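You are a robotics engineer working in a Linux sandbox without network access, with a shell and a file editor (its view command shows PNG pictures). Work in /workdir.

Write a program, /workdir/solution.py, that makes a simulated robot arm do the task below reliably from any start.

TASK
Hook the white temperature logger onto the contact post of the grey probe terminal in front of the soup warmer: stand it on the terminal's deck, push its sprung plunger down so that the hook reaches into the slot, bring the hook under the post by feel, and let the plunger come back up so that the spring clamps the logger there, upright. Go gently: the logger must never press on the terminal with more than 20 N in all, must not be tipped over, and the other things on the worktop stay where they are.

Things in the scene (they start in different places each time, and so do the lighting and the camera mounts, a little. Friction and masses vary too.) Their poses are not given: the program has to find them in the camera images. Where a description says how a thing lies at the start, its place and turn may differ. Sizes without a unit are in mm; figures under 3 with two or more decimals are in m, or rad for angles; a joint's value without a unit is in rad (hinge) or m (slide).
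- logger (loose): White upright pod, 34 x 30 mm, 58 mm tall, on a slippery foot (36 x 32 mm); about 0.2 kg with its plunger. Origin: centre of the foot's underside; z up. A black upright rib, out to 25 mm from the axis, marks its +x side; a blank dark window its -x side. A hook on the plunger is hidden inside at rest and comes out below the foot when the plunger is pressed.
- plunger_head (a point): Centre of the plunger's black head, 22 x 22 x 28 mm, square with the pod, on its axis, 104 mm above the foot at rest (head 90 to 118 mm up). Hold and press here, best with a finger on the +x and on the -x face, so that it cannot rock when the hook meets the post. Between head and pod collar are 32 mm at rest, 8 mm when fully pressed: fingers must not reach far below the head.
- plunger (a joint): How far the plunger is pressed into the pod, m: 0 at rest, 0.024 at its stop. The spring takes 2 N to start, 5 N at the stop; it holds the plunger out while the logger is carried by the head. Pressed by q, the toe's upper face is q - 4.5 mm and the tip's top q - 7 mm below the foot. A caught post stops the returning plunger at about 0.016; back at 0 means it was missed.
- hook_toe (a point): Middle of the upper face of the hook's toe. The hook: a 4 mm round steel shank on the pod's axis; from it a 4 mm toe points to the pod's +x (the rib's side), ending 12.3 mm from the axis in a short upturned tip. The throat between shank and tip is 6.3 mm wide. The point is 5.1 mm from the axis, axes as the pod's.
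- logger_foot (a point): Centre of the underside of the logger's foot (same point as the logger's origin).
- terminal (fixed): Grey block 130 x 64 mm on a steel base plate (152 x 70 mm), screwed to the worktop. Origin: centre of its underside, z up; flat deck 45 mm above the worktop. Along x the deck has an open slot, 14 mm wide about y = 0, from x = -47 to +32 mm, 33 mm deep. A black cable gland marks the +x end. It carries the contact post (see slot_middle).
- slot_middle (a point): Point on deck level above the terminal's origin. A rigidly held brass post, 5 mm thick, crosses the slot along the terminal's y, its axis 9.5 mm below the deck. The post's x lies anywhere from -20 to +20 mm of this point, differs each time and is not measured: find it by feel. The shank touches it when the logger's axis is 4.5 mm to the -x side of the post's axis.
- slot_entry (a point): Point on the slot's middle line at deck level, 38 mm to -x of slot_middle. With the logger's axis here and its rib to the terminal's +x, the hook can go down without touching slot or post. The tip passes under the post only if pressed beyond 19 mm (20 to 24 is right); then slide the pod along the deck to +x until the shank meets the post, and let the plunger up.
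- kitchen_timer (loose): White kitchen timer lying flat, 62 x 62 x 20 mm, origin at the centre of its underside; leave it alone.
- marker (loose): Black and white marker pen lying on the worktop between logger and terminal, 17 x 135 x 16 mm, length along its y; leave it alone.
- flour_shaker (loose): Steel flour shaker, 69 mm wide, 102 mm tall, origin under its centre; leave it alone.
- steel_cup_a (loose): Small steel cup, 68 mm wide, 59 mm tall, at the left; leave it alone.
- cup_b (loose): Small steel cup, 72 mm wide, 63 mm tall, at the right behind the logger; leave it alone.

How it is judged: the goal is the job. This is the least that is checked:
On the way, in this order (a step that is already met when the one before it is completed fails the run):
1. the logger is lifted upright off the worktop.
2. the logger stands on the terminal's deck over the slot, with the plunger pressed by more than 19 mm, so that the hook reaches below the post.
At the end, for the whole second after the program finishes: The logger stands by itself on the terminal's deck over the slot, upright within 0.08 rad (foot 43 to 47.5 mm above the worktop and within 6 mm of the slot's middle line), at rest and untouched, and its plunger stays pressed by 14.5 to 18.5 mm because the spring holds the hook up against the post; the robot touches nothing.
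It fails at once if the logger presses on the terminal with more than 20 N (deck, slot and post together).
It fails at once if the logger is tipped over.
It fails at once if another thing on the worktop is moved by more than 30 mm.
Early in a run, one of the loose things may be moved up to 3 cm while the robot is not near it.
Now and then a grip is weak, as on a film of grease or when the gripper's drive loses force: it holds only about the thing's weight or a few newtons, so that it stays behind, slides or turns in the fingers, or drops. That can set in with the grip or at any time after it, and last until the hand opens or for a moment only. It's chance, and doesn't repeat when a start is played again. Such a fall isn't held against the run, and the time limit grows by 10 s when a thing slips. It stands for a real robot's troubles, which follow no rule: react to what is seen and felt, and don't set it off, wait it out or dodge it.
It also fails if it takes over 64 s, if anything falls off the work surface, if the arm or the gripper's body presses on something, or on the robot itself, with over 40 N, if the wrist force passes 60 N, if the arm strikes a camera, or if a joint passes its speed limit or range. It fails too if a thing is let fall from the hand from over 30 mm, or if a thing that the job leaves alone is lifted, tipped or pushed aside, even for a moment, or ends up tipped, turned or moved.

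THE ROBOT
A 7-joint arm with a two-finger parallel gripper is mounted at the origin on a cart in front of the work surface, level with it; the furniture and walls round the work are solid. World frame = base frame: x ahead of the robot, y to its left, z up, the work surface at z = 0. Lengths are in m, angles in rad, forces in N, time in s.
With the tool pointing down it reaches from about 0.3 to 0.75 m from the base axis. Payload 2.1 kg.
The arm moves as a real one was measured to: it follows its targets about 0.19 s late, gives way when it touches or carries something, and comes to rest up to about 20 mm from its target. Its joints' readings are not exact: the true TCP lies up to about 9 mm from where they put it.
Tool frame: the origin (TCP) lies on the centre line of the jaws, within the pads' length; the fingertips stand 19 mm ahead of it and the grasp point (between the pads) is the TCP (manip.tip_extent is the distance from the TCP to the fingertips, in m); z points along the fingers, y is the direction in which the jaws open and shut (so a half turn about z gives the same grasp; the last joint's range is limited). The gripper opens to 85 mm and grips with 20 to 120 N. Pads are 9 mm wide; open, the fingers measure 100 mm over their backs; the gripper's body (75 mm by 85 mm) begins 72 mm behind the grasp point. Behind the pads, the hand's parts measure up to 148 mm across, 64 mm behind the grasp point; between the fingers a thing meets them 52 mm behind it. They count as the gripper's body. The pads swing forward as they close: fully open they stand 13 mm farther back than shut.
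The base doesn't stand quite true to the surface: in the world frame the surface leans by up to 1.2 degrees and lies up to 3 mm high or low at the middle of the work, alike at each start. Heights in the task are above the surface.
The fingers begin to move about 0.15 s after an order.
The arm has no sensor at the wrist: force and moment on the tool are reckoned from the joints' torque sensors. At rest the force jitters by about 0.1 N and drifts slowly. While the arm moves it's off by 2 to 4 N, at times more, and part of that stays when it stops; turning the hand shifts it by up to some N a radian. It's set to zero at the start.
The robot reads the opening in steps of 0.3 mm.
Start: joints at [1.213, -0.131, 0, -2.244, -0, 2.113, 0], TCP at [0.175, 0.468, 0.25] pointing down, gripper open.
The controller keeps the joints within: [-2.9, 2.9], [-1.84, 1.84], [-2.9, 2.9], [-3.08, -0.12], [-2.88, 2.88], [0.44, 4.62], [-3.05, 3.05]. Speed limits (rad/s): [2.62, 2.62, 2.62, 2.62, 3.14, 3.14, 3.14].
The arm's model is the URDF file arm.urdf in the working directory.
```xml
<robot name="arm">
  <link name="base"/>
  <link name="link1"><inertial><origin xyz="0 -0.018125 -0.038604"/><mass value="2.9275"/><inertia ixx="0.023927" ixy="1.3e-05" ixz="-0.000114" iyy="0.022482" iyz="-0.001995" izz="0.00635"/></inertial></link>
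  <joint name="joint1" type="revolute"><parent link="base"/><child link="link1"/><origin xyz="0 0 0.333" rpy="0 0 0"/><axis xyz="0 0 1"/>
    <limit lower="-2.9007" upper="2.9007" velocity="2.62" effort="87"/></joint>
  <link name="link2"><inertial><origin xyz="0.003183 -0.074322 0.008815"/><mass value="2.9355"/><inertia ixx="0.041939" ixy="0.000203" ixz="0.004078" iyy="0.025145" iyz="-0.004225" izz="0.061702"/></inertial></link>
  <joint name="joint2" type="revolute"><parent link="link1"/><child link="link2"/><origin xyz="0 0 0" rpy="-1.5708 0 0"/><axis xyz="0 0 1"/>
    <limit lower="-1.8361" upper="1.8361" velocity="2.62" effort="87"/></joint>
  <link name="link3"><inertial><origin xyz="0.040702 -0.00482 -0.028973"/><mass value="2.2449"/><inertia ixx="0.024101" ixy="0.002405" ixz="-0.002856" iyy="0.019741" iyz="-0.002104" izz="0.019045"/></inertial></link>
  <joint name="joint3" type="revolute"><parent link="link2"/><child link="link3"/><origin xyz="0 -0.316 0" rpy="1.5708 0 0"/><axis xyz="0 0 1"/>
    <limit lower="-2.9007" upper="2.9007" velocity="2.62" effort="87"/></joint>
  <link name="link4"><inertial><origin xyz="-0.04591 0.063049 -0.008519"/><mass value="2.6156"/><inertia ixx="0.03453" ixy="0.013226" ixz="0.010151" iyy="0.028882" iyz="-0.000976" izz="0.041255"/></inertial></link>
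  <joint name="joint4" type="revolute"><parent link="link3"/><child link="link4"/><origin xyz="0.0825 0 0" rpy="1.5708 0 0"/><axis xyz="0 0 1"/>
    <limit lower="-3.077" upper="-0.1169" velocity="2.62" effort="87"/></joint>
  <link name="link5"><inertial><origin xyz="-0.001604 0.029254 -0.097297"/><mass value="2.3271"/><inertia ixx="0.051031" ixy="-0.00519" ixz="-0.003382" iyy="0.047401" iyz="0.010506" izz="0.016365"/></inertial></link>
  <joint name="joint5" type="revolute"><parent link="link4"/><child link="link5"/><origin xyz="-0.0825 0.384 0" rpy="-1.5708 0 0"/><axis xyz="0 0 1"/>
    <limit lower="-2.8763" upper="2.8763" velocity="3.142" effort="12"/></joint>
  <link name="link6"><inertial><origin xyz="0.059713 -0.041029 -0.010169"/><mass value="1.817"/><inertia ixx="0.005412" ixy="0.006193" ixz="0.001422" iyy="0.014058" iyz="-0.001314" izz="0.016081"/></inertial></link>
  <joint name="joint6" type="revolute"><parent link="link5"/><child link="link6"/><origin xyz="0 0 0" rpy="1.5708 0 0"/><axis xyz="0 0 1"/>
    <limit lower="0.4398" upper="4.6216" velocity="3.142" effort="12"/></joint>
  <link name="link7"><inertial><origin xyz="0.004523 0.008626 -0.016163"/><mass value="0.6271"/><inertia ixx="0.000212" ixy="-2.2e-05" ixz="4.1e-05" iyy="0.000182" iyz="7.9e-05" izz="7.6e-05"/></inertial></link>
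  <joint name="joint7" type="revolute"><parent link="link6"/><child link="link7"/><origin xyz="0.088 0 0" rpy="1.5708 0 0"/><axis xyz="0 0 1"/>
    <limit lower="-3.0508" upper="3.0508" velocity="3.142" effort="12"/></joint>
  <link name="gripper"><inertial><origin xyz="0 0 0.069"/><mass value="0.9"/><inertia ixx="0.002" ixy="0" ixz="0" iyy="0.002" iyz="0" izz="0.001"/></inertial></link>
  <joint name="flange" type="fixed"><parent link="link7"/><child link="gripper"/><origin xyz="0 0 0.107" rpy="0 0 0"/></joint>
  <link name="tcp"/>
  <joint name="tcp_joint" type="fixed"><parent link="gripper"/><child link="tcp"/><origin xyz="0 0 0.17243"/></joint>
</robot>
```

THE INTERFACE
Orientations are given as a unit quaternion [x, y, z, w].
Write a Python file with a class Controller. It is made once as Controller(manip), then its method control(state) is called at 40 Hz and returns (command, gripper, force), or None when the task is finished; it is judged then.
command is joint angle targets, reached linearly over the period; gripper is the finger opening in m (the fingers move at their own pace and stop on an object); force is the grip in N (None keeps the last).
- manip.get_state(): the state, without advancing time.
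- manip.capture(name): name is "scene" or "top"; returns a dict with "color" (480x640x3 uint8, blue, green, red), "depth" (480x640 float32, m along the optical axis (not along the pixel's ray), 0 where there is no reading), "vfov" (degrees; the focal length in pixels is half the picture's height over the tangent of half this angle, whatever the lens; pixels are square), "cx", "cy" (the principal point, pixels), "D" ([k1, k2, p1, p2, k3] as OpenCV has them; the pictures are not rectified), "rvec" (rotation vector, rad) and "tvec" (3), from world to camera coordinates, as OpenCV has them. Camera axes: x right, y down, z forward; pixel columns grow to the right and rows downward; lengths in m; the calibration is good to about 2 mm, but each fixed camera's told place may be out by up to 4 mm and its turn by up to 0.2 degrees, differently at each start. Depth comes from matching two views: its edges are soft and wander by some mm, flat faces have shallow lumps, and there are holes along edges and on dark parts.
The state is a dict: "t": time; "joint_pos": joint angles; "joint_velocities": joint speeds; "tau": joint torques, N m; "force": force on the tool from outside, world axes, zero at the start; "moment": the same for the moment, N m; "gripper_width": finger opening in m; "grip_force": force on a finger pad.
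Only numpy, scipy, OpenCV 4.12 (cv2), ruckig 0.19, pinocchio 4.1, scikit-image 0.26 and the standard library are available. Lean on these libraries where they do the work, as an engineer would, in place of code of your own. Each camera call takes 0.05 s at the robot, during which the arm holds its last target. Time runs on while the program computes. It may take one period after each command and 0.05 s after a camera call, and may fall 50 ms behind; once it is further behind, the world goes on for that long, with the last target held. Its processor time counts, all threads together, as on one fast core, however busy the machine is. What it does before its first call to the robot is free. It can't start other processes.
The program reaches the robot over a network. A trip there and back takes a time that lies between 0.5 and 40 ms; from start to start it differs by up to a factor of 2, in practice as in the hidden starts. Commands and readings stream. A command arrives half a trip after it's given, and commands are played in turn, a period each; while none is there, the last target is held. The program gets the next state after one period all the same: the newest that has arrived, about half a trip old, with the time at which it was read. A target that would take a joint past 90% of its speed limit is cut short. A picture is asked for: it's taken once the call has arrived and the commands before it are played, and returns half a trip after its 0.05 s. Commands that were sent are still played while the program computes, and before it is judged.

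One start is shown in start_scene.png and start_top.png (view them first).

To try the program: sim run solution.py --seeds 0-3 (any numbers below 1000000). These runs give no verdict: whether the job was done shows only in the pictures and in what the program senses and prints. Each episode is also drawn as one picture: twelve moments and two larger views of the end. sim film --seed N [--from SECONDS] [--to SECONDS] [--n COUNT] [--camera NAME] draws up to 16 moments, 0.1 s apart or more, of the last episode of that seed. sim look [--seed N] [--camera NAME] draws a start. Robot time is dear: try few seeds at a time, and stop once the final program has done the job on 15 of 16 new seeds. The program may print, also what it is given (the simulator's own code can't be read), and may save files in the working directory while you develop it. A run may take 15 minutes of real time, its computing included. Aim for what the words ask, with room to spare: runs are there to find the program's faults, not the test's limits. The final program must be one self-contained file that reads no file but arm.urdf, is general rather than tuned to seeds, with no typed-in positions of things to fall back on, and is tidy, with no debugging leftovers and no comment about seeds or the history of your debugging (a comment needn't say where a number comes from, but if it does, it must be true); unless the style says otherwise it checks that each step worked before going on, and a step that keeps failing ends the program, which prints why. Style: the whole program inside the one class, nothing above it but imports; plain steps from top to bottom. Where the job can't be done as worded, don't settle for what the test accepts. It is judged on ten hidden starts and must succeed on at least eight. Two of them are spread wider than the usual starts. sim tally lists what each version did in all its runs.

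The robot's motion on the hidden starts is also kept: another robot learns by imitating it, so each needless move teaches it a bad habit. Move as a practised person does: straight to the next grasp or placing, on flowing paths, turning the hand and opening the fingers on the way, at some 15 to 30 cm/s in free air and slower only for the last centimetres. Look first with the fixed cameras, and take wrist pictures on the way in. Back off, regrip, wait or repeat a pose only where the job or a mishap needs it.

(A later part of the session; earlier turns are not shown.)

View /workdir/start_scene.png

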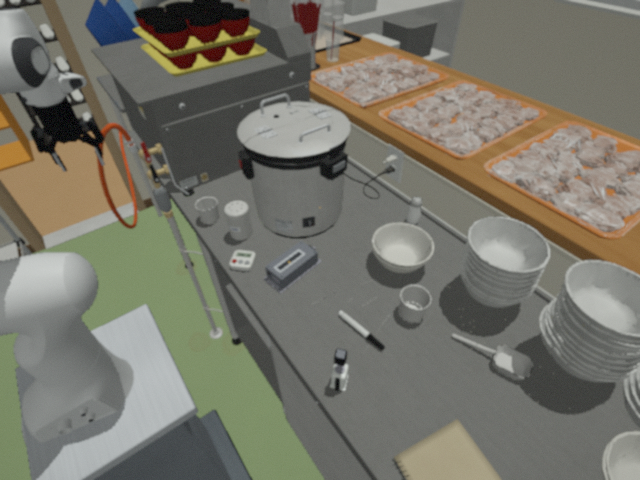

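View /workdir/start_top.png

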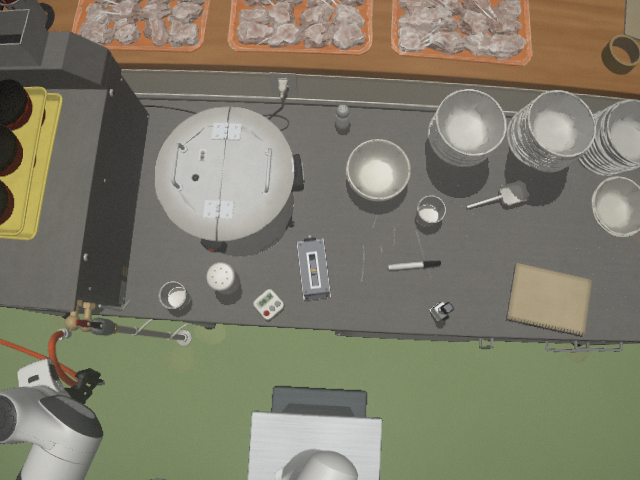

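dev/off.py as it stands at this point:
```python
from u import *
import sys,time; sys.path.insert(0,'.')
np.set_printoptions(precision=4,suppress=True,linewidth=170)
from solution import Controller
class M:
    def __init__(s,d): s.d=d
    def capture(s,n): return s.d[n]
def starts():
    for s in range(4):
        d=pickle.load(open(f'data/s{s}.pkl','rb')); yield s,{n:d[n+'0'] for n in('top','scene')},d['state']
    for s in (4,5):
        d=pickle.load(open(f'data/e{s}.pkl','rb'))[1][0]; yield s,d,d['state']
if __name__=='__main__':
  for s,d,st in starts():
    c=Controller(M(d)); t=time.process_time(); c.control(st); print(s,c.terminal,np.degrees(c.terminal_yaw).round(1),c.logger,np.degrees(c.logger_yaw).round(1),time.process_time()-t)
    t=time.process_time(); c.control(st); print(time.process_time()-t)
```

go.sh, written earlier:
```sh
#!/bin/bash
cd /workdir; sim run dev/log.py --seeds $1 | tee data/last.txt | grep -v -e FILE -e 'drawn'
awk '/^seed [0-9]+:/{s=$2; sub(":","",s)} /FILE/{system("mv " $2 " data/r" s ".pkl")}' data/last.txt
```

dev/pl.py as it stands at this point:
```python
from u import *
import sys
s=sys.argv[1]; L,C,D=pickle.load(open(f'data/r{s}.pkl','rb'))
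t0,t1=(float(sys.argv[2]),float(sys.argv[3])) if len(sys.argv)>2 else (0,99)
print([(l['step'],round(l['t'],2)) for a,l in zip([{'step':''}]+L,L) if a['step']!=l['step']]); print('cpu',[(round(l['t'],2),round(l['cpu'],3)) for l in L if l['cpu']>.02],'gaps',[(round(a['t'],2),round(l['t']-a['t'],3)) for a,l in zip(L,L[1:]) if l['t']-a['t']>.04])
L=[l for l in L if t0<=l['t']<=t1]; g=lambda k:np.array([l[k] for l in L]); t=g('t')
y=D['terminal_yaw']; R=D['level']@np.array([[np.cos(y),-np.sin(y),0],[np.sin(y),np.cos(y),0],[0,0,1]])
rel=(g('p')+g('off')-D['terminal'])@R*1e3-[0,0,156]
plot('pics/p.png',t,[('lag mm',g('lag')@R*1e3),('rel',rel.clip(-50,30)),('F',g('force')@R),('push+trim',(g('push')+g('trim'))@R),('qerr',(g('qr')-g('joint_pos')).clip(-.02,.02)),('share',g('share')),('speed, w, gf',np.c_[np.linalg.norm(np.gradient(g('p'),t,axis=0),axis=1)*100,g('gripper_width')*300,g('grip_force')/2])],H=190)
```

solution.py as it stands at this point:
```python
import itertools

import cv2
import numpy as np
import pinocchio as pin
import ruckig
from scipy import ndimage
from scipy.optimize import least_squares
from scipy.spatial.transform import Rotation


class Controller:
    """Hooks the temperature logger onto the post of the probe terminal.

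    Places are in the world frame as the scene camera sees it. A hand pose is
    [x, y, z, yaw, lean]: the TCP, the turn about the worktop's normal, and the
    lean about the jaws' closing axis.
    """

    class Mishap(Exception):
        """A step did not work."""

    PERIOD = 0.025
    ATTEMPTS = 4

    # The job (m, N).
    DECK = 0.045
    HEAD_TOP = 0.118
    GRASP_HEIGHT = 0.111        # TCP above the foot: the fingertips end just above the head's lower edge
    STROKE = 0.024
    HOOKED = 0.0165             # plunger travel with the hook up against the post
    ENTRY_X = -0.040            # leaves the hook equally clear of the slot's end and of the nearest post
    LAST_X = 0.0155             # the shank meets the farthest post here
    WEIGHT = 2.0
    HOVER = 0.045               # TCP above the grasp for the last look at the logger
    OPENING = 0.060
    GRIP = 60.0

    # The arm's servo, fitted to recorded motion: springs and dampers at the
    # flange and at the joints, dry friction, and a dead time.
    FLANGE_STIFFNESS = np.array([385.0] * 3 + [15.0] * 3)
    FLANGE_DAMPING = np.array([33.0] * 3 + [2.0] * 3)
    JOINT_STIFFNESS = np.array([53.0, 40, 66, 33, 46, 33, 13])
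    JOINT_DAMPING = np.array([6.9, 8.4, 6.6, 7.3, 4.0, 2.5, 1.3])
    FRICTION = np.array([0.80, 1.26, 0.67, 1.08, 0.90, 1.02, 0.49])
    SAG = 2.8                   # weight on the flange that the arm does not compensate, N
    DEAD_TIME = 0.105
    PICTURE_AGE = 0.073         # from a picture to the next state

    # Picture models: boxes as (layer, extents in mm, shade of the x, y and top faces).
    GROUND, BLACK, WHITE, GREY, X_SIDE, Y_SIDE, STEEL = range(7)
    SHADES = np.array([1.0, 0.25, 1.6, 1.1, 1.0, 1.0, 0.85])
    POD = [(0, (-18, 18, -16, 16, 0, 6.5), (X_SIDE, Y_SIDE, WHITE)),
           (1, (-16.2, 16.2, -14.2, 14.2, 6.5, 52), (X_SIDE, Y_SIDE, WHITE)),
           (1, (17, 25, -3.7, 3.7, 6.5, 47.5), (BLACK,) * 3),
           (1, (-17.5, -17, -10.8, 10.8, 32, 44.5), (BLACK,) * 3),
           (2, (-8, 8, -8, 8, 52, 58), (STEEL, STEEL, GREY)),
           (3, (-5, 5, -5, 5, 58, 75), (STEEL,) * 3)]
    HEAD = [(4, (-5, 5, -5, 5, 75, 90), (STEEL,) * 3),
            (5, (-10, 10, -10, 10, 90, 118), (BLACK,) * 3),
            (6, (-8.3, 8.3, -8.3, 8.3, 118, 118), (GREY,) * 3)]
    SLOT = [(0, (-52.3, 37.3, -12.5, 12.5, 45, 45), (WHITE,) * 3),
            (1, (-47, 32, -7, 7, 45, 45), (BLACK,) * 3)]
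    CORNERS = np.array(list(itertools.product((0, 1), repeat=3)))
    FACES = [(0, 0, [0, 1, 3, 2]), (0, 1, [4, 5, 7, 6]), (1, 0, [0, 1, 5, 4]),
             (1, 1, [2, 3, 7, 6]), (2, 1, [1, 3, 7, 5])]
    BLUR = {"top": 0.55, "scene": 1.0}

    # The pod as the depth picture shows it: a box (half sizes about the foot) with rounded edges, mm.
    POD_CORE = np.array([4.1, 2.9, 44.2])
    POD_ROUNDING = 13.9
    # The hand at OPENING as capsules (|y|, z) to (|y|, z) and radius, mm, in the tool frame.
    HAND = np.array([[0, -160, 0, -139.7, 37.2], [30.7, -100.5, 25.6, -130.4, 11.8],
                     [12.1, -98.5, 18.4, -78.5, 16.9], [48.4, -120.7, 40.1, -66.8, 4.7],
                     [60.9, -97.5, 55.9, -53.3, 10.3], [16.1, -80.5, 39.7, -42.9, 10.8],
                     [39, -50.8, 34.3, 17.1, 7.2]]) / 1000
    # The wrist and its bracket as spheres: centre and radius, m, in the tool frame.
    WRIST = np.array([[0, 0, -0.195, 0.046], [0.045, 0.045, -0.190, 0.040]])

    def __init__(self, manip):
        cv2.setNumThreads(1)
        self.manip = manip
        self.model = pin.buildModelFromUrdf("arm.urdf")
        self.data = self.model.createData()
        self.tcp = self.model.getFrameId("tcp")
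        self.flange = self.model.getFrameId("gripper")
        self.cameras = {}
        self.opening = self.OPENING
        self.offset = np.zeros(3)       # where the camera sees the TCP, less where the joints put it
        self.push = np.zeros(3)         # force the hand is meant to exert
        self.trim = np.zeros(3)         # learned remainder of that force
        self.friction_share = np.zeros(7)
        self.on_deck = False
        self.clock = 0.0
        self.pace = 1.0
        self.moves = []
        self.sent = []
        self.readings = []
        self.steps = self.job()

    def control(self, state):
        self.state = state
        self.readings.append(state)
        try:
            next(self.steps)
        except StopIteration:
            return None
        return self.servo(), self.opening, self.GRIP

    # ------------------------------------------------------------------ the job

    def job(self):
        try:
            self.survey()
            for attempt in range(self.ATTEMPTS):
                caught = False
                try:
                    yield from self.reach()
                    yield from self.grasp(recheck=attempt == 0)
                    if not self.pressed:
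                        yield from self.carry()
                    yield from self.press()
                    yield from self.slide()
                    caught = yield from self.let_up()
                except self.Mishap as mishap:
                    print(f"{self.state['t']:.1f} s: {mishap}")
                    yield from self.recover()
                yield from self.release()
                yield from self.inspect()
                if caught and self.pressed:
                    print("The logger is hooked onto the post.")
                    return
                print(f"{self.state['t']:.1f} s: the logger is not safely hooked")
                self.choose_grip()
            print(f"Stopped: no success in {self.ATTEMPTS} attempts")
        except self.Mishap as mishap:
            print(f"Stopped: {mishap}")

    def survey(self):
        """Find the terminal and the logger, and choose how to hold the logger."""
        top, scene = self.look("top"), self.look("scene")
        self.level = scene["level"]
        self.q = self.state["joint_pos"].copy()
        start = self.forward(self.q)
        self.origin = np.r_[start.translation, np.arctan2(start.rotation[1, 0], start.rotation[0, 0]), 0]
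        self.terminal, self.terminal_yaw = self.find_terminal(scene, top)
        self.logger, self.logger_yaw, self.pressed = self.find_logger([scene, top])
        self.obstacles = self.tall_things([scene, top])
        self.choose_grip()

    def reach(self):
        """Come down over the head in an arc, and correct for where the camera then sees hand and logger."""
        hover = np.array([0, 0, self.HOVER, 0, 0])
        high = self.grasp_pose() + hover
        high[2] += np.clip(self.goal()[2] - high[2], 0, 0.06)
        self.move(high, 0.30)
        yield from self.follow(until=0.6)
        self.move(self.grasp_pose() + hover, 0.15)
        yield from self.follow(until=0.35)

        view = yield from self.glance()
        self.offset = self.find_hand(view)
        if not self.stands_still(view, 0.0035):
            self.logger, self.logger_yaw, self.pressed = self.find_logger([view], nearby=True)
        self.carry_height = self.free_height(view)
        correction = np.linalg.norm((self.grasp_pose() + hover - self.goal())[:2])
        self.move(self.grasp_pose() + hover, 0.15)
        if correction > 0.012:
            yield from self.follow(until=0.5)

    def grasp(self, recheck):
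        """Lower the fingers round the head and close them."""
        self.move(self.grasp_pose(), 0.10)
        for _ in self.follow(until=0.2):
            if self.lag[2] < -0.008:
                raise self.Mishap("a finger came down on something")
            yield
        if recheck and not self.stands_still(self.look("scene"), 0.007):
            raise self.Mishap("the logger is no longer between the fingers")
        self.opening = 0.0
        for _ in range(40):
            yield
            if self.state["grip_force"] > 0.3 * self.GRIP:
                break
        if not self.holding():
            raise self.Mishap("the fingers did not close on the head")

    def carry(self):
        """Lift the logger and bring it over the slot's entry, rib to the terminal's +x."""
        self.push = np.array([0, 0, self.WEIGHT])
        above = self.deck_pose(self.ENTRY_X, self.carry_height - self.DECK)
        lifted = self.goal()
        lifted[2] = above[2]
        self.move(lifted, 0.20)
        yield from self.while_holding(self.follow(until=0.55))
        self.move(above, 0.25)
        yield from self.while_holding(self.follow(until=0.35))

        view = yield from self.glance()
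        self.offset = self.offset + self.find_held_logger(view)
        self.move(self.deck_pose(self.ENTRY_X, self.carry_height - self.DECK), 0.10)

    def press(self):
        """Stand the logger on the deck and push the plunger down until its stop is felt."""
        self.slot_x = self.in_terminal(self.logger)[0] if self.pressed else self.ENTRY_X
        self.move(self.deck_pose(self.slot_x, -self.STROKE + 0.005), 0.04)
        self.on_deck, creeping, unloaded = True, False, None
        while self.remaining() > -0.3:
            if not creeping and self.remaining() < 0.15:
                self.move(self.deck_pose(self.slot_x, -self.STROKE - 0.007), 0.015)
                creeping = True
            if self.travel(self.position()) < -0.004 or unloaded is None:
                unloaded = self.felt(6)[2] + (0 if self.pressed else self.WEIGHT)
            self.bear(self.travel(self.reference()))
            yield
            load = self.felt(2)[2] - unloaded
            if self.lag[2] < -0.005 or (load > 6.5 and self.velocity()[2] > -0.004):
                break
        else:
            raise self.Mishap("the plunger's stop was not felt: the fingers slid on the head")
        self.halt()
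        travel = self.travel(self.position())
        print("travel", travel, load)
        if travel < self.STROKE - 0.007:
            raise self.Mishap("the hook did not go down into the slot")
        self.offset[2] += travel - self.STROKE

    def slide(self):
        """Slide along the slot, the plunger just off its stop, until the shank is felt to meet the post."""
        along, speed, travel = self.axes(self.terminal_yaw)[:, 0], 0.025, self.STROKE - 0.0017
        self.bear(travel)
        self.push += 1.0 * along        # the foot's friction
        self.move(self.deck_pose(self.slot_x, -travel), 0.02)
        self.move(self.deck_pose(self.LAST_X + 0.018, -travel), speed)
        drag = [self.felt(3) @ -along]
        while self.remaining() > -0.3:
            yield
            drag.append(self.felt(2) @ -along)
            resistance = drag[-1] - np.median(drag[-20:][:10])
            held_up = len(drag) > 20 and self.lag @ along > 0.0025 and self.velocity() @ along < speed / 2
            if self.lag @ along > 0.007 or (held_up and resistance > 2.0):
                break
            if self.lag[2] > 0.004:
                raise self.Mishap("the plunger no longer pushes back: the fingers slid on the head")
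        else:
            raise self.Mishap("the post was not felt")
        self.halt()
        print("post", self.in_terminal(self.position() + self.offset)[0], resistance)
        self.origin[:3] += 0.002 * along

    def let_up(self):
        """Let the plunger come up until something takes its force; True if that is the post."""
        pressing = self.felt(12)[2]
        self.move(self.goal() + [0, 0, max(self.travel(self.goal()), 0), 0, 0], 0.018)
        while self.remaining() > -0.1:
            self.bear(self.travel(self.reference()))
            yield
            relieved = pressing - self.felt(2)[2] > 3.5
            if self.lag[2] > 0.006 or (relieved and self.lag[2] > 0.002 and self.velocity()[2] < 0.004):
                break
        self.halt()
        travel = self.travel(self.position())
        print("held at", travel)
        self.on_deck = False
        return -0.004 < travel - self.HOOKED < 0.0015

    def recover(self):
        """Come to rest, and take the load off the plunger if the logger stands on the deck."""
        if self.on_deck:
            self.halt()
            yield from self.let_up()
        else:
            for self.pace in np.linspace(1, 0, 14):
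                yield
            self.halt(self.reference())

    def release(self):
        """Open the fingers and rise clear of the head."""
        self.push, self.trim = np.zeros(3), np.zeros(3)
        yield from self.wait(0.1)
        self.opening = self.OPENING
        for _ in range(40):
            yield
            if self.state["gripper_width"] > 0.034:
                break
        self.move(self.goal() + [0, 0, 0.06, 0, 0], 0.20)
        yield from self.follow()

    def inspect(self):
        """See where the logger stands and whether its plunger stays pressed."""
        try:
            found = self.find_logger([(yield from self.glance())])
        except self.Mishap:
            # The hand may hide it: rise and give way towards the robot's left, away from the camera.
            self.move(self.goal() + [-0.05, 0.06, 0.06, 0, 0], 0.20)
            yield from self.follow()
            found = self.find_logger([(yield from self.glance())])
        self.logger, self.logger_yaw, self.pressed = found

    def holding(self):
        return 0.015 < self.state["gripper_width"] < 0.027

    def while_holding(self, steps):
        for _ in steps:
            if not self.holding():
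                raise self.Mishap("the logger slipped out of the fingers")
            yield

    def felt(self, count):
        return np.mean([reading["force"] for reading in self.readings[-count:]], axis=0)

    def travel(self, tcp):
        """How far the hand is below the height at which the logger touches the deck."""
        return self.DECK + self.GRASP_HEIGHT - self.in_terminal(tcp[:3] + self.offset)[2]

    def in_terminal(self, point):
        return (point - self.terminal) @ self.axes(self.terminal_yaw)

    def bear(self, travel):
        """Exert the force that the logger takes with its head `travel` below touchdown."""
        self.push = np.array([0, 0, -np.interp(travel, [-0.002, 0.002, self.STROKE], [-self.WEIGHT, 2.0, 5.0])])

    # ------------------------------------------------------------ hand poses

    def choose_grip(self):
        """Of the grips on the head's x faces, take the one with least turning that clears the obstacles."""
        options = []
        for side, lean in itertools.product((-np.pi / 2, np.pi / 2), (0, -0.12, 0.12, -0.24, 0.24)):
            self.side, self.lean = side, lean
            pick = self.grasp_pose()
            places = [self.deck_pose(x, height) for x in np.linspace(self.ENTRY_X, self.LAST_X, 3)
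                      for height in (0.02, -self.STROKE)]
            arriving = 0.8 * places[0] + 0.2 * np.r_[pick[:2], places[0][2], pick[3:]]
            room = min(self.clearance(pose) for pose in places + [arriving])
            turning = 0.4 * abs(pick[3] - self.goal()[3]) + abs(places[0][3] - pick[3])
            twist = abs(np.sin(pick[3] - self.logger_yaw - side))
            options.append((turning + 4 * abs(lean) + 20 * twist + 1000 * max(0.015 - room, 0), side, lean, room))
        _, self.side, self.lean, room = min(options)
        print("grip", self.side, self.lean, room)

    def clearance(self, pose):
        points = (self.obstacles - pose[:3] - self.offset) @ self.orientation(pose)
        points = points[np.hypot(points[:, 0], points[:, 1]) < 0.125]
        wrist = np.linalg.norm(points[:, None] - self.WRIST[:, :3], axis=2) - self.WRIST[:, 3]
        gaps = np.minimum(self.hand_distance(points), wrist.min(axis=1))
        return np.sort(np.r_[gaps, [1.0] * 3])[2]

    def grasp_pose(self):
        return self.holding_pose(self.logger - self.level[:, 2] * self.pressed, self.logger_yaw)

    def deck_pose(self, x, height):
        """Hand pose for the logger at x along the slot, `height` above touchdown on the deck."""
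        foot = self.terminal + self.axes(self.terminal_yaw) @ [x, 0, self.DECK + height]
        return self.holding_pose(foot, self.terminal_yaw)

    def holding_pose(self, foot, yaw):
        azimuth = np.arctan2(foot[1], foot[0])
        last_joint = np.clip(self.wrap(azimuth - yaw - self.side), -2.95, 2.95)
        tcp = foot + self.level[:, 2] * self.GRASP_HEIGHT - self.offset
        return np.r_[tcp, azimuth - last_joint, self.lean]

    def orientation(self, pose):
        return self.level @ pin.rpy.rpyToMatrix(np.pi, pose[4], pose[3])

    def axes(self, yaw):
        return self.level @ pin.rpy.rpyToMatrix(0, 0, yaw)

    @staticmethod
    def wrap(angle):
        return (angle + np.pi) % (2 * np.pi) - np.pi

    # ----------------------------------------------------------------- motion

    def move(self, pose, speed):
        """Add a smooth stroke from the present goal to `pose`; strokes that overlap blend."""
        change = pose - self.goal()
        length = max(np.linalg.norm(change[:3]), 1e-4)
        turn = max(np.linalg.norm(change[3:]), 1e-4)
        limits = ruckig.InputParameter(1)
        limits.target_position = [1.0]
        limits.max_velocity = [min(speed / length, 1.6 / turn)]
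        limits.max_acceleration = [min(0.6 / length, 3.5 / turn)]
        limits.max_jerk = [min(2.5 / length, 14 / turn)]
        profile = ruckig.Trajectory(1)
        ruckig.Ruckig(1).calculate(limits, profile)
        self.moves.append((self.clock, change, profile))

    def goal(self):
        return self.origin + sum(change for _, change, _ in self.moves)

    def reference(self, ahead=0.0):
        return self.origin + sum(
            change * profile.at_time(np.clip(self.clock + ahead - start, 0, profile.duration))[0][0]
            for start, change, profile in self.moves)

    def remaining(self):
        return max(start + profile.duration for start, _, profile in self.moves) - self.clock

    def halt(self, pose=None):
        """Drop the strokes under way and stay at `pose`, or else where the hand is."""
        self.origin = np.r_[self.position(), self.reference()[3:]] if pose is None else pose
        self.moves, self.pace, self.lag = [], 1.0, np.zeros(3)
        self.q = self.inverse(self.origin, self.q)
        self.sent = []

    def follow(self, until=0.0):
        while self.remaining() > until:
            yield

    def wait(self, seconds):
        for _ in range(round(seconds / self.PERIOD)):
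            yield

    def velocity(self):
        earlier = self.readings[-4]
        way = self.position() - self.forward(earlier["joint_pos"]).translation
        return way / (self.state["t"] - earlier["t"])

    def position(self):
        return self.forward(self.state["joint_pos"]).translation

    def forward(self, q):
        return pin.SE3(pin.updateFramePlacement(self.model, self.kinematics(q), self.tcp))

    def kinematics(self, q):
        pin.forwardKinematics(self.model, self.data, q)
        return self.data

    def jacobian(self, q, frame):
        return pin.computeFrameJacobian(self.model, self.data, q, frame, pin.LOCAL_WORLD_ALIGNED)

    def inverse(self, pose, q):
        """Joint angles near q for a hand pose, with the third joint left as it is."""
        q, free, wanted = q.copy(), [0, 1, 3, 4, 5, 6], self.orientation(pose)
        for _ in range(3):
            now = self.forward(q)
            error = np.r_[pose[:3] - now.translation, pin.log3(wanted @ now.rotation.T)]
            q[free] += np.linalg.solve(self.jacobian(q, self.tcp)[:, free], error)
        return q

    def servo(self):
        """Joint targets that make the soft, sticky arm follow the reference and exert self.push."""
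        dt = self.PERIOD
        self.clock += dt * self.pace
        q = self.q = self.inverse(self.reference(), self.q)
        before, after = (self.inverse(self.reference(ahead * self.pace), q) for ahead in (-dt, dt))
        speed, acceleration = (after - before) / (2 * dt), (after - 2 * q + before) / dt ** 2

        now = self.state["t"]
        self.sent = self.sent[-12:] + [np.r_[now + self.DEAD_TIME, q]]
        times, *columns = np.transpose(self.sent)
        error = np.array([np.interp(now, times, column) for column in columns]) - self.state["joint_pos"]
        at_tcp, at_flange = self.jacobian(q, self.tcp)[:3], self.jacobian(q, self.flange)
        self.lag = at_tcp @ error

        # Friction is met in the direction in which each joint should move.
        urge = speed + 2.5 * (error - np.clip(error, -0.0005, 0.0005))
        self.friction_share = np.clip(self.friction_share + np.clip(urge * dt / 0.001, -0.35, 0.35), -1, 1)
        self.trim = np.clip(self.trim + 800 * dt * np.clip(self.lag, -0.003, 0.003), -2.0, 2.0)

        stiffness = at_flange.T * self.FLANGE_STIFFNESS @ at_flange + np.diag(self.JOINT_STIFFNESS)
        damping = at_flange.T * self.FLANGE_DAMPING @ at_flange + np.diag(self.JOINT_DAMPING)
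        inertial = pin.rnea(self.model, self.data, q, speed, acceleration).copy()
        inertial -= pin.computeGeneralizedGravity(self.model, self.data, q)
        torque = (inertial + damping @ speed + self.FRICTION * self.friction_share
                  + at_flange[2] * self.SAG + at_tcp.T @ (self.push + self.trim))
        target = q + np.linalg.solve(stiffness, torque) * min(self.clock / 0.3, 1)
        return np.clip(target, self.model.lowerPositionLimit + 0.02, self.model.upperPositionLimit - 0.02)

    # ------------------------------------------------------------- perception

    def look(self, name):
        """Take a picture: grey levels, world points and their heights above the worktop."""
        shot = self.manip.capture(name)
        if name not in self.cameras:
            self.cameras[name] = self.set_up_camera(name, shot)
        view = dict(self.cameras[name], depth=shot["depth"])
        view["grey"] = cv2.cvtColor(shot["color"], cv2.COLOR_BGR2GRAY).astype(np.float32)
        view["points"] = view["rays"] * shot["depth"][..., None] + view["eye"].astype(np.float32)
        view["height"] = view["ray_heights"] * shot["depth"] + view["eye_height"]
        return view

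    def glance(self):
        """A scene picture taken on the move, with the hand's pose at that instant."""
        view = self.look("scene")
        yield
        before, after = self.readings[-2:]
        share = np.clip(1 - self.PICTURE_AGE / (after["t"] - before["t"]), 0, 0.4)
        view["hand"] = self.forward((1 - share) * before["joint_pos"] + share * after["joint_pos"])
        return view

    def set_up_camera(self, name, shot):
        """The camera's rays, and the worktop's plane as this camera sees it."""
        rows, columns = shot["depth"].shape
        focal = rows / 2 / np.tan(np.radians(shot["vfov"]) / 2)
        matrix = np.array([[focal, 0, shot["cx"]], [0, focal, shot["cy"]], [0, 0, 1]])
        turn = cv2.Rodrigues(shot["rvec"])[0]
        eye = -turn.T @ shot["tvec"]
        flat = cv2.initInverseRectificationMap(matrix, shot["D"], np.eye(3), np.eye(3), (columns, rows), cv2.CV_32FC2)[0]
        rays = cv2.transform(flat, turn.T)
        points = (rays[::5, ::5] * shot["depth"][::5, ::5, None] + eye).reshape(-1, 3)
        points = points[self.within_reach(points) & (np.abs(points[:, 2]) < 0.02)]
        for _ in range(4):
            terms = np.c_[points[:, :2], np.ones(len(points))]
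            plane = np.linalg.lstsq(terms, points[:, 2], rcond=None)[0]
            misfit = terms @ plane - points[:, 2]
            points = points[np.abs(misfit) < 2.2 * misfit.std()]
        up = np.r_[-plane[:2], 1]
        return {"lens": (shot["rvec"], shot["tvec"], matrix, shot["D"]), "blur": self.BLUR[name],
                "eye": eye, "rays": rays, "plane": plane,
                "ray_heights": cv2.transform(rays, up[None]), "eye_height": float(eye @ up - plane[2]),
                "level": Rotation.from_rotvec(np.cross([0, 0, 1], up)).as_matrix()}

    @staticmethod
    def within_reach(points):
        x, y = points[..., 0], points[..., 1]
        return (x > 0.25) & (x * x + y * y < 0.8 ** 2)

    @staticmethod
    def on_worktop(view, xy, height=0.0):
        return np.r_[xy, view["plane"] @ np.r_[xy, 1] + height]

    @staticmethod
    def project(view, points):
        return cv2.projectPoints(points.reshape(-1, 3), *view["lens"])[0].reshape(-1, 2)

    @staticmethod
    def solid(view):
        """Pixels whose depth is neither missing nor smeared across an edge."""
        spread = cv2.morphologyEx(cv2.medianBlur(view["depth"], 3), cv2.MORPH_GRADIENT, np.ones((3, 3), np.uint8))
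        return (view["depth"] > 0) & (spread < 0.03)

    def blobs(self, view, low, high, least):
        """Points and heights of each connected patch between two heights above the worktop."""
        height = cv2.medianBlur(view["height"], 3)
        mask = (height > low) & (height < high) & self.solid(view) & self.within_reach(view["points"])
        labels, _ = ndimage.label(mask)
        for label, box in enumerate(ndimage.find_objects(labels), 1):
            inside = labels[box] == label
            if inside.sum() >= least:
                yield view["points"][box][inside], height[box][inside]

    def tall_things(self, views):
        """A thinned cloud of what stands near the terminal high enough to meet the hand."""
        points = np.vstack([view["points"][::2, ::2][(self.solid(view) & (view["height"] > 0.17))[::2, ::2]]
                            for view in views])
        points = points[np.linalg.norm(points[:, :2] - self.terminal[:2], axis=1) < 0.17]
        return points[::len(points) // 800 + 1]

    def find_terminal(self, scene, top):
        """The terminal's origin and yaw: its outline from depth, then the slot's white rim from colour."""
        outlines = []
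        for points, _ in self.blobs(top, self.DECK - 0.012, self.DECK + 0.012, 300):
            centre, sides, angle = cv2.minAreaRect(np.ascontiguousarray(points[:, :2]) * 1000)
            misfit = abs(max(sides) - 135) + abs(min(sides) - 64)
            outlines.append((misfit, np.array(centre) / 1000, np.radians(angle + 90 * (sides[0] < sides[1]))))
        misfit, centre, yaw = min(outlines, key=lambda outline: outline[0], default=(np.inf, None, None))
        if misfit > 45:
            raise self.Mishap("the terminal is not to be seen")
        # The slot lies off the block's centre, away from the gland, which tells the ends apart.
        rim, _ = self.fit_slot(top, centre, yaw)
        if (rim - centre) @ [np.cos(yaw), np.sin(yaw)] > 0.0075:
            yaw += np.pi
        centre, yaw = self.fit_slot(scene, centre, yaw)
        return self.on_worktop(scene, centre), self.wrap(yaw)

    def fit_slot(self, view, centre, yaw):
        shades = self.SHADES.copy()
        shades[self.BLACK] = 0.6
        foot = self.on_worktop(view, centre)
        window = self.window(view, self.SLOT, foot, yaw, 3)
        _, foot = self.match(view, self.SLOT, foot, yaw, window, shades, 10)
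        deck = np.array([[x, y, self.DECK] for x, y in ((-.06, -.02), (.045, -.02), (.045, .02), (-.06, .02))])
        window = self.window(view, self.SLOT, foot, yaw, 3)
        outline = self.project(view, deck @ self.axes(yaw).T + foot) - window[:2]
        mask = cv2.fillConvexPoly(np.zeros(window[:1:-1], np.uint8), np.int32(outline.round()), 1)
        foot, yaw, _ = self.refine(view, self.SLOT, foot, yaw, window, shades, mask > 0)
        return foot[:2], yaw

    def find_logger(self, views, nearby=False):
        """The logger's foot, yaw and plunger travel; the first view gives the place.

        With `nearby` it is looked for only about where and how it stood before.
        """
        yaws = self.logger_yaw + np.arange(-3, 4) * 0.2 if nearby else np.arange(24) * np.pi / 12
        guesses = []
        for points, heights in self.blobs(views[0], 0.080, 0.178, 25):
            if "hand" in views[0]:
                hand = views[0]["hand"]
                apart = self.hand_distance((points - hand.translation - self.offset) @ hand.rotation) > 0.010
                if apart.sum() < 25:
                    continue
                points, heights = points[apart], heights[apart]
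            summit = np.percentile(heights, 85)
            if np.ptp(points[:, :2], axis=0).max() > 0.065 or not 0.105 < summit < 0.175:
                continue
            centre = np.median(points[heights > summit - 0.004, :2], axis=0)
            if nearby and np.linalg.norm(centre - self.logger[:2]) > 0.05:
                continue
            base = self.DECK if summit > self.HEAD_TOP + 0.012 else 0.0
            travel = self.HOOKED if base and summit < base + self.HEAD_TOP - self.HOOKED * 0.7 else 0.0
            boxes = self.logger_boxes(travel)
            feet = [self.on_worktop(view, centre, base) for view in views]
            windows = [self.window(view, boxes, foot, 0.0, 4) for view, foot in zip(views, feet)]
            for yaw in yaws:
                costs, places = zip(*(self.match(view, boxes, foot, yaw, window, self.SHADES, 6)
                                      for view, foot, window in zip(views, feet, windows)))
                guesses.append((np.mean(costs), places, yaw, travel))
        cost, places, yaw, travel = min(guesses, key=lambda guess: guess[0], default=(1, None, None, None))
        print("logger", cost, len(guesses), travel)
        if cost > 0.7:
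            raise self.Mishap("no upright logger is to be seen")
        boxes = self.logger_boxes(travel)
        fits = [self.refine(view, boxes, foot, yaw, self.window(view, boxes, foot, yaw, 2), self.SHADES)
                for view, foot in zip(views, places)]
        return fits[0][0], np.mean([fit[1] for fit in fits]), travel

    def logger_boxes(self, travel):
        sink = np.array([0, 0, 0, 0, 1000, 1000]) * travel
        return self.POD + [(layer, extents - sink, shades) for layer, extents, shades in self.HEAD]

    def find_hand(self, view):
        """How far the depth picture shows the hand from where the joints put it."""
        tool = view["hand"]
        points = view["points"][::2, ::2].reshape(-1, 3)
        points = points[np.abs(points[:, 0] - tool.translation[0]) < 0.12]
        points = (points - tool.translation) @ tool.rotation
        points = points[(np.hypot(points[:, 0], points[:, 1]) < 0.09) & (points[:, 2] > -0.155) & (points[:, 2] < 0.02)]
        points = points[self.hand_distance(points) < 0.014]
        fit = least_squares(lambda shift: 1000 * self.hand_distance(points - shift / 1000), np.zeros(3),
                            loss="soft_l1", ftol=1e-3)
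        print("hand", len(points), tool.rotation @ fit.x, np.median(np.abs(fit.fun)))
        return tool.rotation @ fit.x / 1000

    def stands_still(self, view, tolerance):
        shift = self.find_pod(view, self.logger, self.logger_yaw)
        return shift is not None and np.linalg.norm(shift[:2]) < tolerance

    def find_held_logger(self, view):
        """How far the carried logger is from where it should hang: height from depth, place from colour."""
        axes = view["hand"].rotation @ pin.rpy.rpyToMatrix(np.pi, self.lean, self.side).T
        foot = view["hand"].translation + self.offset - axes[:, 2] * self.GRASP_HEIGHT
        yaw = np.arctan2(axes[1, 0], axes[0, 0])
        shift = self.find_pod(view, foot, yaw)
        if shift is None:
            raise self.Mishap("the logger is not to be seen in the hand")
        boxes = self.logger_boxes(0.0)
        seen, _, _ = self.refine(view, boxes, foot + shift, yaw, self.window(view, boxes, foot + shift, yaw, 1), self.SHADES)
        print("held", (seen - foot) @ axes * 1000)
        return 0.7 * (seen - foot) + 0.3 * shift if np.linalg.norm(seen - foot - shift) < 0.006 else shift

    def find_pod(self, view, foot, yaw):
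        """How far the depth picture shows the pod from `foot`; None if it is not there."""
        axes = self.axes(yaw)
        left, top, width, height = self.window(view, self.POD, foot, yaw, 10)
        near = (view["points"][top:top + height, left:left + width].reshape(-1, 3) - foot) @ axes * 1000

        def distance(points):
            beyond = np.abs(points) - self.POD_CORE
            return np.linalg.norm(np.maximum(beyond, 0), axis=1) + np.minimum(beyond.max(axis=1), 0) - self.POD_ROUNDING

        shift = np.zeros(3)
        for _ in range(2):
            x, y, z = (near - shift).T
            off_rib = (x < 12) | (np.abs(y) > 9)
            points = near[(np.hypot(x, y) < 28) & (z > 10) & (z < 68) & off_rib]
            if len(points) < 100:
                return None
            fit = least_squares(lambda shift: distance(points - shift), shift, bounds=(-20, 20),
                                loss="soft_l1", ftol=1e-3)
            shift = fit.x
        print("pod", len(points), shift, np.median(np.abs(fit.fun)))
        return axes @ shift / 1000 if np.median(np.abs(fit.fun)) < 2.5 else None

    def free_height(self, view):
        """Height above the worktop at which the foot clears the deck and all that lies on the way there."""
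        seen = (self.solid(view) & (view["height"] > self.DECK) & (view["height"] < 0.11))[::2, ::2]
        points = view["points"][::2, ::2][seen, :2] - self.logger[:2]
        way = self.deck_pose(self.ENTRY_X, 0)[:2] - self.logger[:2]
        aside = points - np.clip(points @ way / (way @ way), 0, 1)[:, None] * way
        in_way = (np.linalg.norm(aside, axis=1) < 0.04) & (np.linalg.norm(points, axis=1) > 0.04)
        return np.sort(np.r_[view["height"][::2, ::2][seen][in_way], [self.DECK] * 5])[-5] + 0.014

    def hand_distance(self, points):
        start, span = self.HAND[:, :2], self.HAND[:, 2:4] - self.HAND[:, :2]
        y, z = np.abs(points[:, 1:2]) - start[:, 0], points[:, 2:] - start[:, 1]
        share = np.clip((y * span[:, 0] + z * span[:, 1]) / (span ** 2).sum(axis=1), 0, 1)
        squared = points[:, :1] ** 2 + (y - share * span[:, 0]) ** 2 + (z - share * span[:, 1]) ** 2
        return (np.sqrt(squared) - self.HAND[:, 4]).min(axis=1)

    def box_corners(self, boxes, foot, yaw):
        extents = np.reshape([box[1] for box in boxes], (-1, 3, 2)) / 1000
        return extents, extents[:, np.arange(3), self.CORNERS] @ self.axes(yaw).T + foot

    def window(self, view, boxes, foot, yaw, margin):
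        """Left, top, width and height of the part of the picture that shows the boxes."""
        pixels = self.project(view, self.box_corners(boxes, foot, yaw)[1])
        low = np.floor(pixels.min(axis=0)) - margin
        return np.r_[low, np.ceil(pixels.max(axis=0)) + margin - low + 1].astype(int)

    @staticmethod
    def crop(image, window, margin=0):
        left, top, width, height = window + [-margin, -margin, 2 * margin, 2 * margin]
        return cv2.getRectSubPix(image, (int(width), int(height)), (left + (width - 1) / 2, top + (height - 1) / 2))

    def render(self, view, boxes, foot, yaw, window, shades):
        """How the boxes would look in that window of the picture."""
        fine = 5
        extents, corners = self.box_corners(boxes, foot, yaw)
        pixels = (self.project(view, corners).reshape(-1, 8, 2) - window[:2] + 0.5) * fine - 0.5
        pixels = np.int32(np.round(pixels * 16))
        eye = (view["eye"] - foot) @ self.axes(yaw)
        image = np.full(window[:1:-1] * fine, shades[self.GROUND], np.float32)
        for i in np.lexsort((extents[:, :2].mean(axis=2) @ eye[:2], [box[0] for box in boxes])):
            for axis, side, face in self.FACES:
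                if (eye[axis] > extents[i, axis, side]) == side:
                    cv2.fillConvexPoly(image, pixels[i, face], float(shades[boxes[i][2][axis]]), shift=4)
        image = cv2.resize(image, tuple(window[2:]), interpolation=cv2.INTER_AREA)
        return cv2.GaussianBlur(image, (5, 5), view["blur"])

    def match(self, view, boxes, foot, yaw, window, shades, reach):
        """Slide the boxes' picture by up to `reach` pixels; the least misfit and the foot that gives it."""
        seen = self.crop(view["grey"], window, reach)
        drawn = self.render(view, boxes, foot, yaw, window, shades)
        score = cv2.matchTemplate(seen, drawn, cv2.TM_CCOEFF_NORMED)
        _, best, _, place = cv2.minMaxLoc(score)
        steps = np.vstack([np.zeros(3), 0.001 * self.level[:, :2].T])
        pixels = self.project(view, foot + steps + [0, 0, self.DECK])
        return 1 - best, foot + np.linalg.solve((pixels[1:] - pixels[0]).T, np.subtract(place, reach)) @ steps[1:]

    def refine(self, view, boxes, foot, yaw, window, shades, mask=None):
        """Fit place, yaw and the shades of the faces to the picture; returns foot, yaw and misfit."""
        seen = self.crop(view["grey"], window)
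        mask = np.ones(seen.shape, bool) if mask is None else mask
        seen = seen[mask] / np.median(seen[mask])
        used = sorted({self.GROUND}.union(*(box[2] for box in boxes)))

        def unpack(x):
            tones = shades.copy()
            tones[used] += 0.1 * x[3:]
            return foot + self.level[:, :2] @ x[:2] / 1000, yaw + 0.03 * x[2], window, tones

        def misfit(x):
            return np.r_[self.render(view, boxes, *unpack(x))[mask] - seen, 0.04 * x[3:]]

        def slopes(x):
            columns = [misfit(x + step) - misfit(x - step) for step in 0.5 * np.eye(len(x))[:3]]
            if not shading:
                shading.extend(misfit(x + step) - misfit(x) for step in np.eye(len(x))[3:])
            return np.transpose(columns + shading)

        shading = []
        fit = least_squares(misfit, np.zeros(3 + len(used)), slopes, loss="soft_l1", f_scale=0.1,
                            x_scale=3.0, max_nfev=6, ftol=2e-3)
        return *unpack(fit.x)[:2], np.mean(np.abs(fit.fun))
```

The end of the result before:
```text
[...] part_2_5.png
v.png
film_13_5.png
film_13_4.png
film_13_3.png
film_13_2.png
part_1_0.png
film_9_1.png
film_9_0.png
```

```bash
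cd /workdir; python3 - <<'E'
s=open('solution.py').read()
def rep(a,b):
    global s
    assert s.count(a)==1,(s.count(a),a); s=s.replace(a,b)
def between(a,b,new):
    global s
    i=s.index(a); j=s.index(b,i); s=s[:i]+new+s[j:]
rep("HOVER = 0.045 ","HOVER = 0.033 ")
rep("    ENTRY_X = -0.040            # leaves the hook equally clear of the slot's end and of the nearest post\n","    ENTRY_X = -0.0385           # the hook is clear of the slot's end and of the nearest post here\n")
between("    def reach(self):","    def grasp(",'''    def reach(self):
        """Come down over the head in an arc, steering by where the camera sees hand and logger."""
        hover = np.array([0, 0, self.HOVER, 0, 0])
        high = self.grasp_pose() + hover
        high[2] += np.clip(self.goal()[2] - high[2], 0, 0.07)
        self.move(high, 0.30)
        yield from self.follow(until=0.6)
        self.move(self.grasp_pose() + hover, 0.12)
        yield from self.follow(until=0.8)
        for look in range(6):
            view = yield from self.glance()
            self.offset = self.find_hand(view)
            moved = self.track_logger(view)
            self.move(self.grasp_pose() + hover, 0.15)
            if look > 0 and not moved:
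                self.carry_height = self.free_height(view)
                return
            yield from self.follow(until=0.25)
        raise self.Mishap("the logger does not stand still")

''')
rep("    def find_held_logger(",'''    def track_logger(self, view):
        """Update the logger's place; True if it has moved."""
        if self.stands_still(view, 0.003):
            return False
        foot, yaw, self.pressed = self.find_logger([view], nearby=True)
        moved = np.linalg.norm(foot - self.logger) > 0.0035
        self.logger = foot
        if abs(yaw - self.logger_yaw) > 0.2:
            self.logger_yaw = yaw
        return moved

    def find_held_logger(''')
rep("    SHADES = np.array([1.0, 0.25, 1.6, 1.1, 1.0, 1.0, 0.85])\n",'''    LIGHTINGS = np.array([[1.0, 0.25, 1.6, 1.1, 1.0, 1.0, 0.85],        # all lit
                          [1.0, 0.25, 1.05, 0.75, 1.0, 1.0, 0.85],      # the logger in shadow
                          [0.55, 0.2, 1.05, 0.7, 1.0, 1.0, 0.75]])      # the ground in shadow too
''')
rep("shades = self.SHADES.copy()","shades = self.LIGHTINGS[0].copy()")
between("        yaws = self.logger_yaw +","        guesses = []",'''        yaws = self.logger_yaw + np.arange(-2, 3) * 0.25 if nearby else np.arange(24) * np.pi / 12
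        lightings = self.LIGHTINGS if "hand" in views[0] else self.LIGHTINGS[:1]
''')
rep("            for yaw in yaws:","            for yaw, shades in itertools.product(yaws, lightings):")
rep("window, self.SHADES, 6)","window, shades, 6)")
rep("places, yaw, travel))","places, yaw, travel, shades))")
rep("cost, places, yaw, travel = min(guesses, key=lambda guess: guess[0], default=(1, None, None, None))","cost, places, yaw, travel, shades = min(guesses, key=lambda guess: guess[0], default=(1,) * 5)")
rep("foot, yaw, 2), self.SHADES)","foot, yaw, 2), shades)")
rep('''        seen, _, _ = self.refine(view, boxes, foot + shift, yaw, self.window(view, boxes, foot + shift, yaw, 1), self.SHADES)
''','''        window = self.window(view, boxes, foot + shift, yaw, 1)
        shades = min(self.LIGHTINGS, key=lambda shades: self.match(view, boxes, foot + shift, yaw, window, shades, 2)[0])
        seen, _, _ = self.refine(view, boxes, foot + shift, yaw, window, shades)
''')
rep("seen = seen[mask] / np.median(seen[mask])","seen = seen[mask] / seen[mask].mean() * self.render(view, boxes, foot, yaw, window, shades)[mask].mean()")
open('solution.py','w').write(s)
E
cat > dev/t7.py <<'E'
from off import *
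import io,contextlib
for s in sys.argv[1:]:
  L,C,D=pickle.load(open(f'data/r{s}.pkl','rb'))
  m=M({n:c for n,i,c in C[:2]}); c=Controller(m)
  c.control(L[0]); print(s,'start',c.logger,np.degrees(c.logger_yaw))
  for n,i,k in C[2:]:
    m.d[n]=k; v=c.look(n); i=min(i,len(L)-1); j=min(i+1,len(L)-1); T=c.forward(L[i]['joint_pos']*.88+.12*L[j]['joint_pos']); v['hand']=T; c.offset=L[j]['off']
    if L[i]['step']!='carry':
        t=time.process_time()
        try: f,y,q=c.find_logger([v]); print('   ',L[i]['step'],f,np.degrees(y).round(1),q,c.in_terminal(f)*1e3,round(time.process_time()-t,3))
        except c.Mishap as e: print('   ',L[i]['step'],e)
E
OPENBLAS_NUM_THREADS=1 python3 dev/t7.py 2 3 4 5 | grep -v grip; dev/go.sh 6-11
```

```text
logger 0.23914816975593567 48 0.0
2 start [ 0.6205 -0.3218 -0.002 ] 111.63898164811916
logger 0.24985665082931519 144 0.0
    reach [ 0.6351 -0.311  -0.0021] 122.1 0.0 [ 187.1746 -128.7015    0.0001] 0.127
logger 0.2677939534187317 72 0.0
    grasp [ 0.6364 -0.3102 -0.0022] 118.4 0.0 [ 188.1361 -127.4813    0.0001] 0.075
logger 0.2900393009185791 144 0.0165
    inspect [ 0.5144 -0.1182  0.0448] 337.6 0.0165 [-0.5205  0.3871 44.9957] 0.126
logger 0.1817460060119629 48 0.0
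3 start [ 0.4803 -0.3019  0.004 ] 85.09790515006736
logger 0.5671099126338959 144 0.0165
    reach [0.3362 0.5692 0.0485] 258.9 0.0165 [-121.9715  686.7509   44.9941] 0.124
logger 0.5407681167125702 144 0.0
    grasp [0.3316 0.5272 0.0037] 283.8 0.0 [-129.2662  645.3099   -0.0001] 0.125
logger 0.35432660579681396 216 0.0165
    inspect [ 0.4935 -0.1092  0.0482] -3.1 0.0165 [-20.8785  -2.2959  44.9942] 0.17
logger 0.08920621871948242 72 0.0
4 start [ 0.4813 -0.1846  0.0044] 350.27895404186427
logger 0.33029329776763916 144 0.0
    reach [ 0.4993 -0.1928  0.0041] 348.4 0.0 [ -47.9436 -245.226    -0.0003] 0.121
logger 0.4107924699783325 144 0.0
    grasp [ 0.4995 -0.193   0.0041] 347.3 0.0 [ -47.6853 -245.3489   -0.0003] 0.124
logger 0.3431352972984314 144 0.0165
    inspect [0.6424 0.0127 0.0464] 336.0 0.0165 [-0.342   0.1628 44.9931] 0.113
logger 0.2247447669506073 72 0.0
5 start [ 0.4628 -0.2734  0.0022] 258.6852920272014
logger 0.3087986707687378 216 0.0
    reach [ 0.4626 -0.2736  0.0022] 259.1 0.0 [ -43.1166 -240.969    -0.0002] 0.169
logger 0.2374037504196167 72 0.0
    recover [ 0.4361 -0.2621  0.0026] 260.2 0.0 [ -71.4726 -235.3328   -0.0002] 0.075
logger 0.22511786222457886 144 0.0
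    inspect [ 0.4364 -0.2617  0.0026] 259.9 0.0 [ -71.2555 -234.8599   -0.0002] 0.118
logger 0.23331326246261597 144 0.0
    reach [ 0.4362 -0.2617  0.0026] 260.3 0.0 [ -71.4129 -234.9402   -0.0002] 0.122
logger 0.28578418493270874 144 0.0165
    inspect [ 0.5336 -0.0456  0.0456] 348.1 0.0165 [-22.8054  -3.2701  44.9941] 0.107
seed 6: ran (15.44 s, 0.34 s of it while the program computed)
  peaks (forces smoothed over 0.04 s; joint_speed as a share of its limit): {'wrist_N': 9.36, 'joint_speed': 0.56}
  printed:
    logger 0.24717098474502563 48 0.0
    grip -1.5707963267948966 0 1.0
    hand 574 [ 0.92  6.63 -0.63] 1.1748707040631565
    pod 230 [-8.39  9.58 20.  ] 4.013787001328339
    logger 0.17375153303146362 15 0.0
    hand 509 [ 1.34  4.54 -2.59] 1.1058027373268866
    pod 299 [-1.01 -1.4   1.19] 1.2100359902681852
    pod 308 [ 1.35 -0.58  0.55] 1.1683660707053019
    pod 338 [-6.71  9.21  2.56] 1.1979549995915484
    held [-5.33  7.48  2.55]
    travel 0.02253978323762848 9.456236400328768
    post 0.016562340806440534 2.3431687401924615
    held at 0.015963511843587935
    logger 0.19508910179138184 144 0.0165
    SEEN [15.3  1.  45. ] yaw 0.4 0.0165
    The logger is hooked onto the post.
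seed 7: ran (14.67 s, 0.38 s of it while the program computed)
  peaks (forces smoothed over 0.04 s; joint_speed as a share of its limit): {'wrist_N': 8.54, 'joint_speed': 0.61}
  printed:
    logger 0.14788904786109924 48 0.0
    grip -1.5707963267948966 0 0.0423650307941722
    hand 599 [-2.38  5.54 -3.5 ] 1.139651207106471
    pod 296 [10.05 10.5   0.63] 1.2511562681075832
    logger 0.26577258110046387 15 0.0
    hand 519 [-1.46  3.71 -4.3 ] 1.1736816550089215
    pod 301 [ 0.55 -2.2   0.33] 1.0820414822459252
    pod 295 [ 0.39 -1.56 -0.15] 1.1906360392701227
    pod 248 [-7.33  8.99  2.64] 1.197605009861693
    held [-7.01  6.88  2.64]
    travel 0.02176945312101583 7.797065155778309
    post -0.01064301980301242 2.200144604726405
    held at 0.016012710879524467
    logger 0.3632333278656006 216 0.0165
    SEEN [-12.3   1.2  45. ] yaw 0.7 0.0165
    The logger is hooked onto the post.
seed 8: ran (15.02 s, 0.38 s of it while the program computed)
  peaks (forces smoothed over 0.04 s; joint_speed as a share of its limit): {'wrist_N': 10.24, 'joint_speed': 0.36}
  printed:
    logger 0.1308102011680603 72 0.0
    grip 1.5707963267948966 0 1.0
    hand 457 [ 1.1   5.04 -0.02] 0.9763053877745506
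    pod 375 [16.33  4.31  0.92] 1.0970116038922342
    logger 0.2618255019187927 15 0.0
    hand 353 [ 1.41  3.84 -2.19] 1.0186582379863722
    pod 380 [0.97 1.41 1.29] 1.0346450514471321
    pod 351 [1.34 2.25 1.85] 1.027922556114099
    pod 316 [-4.48 -3.28  1.37] 0.9620818594894542
    held [-5.2  -3.65  1.38]
    travel 0.022623328430921685 9.30590776210563
    post 0.011894781438794367 2.4407671492981677
    held at 0.015509237211676685
    logger 0.23524850606918335 216 0.0165
    SEEN [10.5  0.8 45. ] yaw -0.0 0.0165
    The logger is hooked onto the post.
seed 9: ran (13.95 s, 0.37 s of it while the program computed)
  peaks (forces smoothed over 0.04 s; joint_speed as a share of its limit): {'wrist_N': 8.17, 'joint_speed': 0.57}
  printed:
    logger 0.3357800841331482 48 0.0
    grip -1.5707963267948966 0 1.0
    hand 437 [-4.35  6.66 -1.37] 1.2987994264945653
    pod 313 [  2.2  -19.49   1.42] 1.0958973450754712
    logger 0.27400726079940796 15 0.0
    hand 422 [-3.73  6.7  -1.37] 1.4268415050146221
    pod 311 [-0.25 -0.33  1.21] 1.2229015788172841
    pod 308 [1.38 0.13 1.6 ] 1.065386263643843
    pod 281 [-4.09  5.68  1.  ] 0.9494788923248496
    held [1.96 4.08 1.  ]
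    travel 0.023936489499208374 8.025679715138244
    post 0.0037606411763663767 2.1218691818426425
    held at 0.015884676410630405
    logger 0.22021758556365967 144 0.0165
    SEEN [ 4.1 -0.4 45. ] yaw 4.4 0.0165
    The logger is hooked onto the post.
seed 10: ran (13.74 s, 0.26 s of it while the program computed)
  peaks (forces smoothed over 0.04 s; joint_speed as a share of its limit): {'wrist_N': 8.25, 'joint_speed': 0.37}
  printed:
    logger 0.19098535180091858 24 0.0
    grip 1.5707963267948966 0 1.0
    hand 635 [-3.18  5.    2.68] 1.2982666917760783
    pod 343 [-0.05  1.99  0.63] 1.114281747853255
    hand 521 [-3.24  5.29  2.04] 1.2821317751455923
    pod 371 [20.    0.6   2.73] 1.2937372363120154
    logger 0.1398792862892151 15 0.0
    hand 483 [-3.19  5.73  1.35] 1.1943807264549744
    pod 366 [-0.03  1.66  2.18] 0.9041524510927053
    pod 367 [0.69 2.53 1.75] 1.067282542354846
    pod 372 [-3.41 -0.24  0.57] 1.1320221934438761
    held [-1.92 -0.79  0.57]
    travel 0.02431077727914971 8.571634176911044
    post -0.0036655130486256894 2.676121249416137
    held at 0.015398979438450228
    logger 0.2057742476463318 144 0.0165
    SEEN [-4.9 -0.4 45. ] yaw 3.0 0.0165
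    The logger is hooked onto the post.
seed 11: ran (13.58 s, 0.32 s of it while the program computed)
  peaks (forces smoothed over 0.04 s; joint_speed as a share of its limit): {'wrist_N': 8.85, 'joint_speed': 0.61}
  printed:
    logger 0.2394753098487854 72 0.0
    grip -1.5707963267948966 0 1.0
    hand 500 [-7.42  5.74 -0.68] 1.576391568629135
    logger 0.26584869623184204 15 0.0
    hand 435 [-6.63  4.3  -1.51] 1.5571319385004403
    pod 308 [ 1.49 -1.47  0.9 ] 1.1929901604044568
    pod 319 [ 1.02 -0.91  0.05] 1.1609541765140055
    pod 325 [-4.8  -3.66  0.48] 1.1318754694385689
    held [-2.81 -4.51  0.46]
    travel 0.023516283533366766 8.55335981079402
    post -0.014868295857478338 3.0213586281905442
    held at 0.015945231337631594
    logger 0.27500903606414795 144 0.0165
    SEEN [-18.2   0.4  45. ] yaw -1.1 0.0165
    The logger is hooked onto the post.
6 run
```

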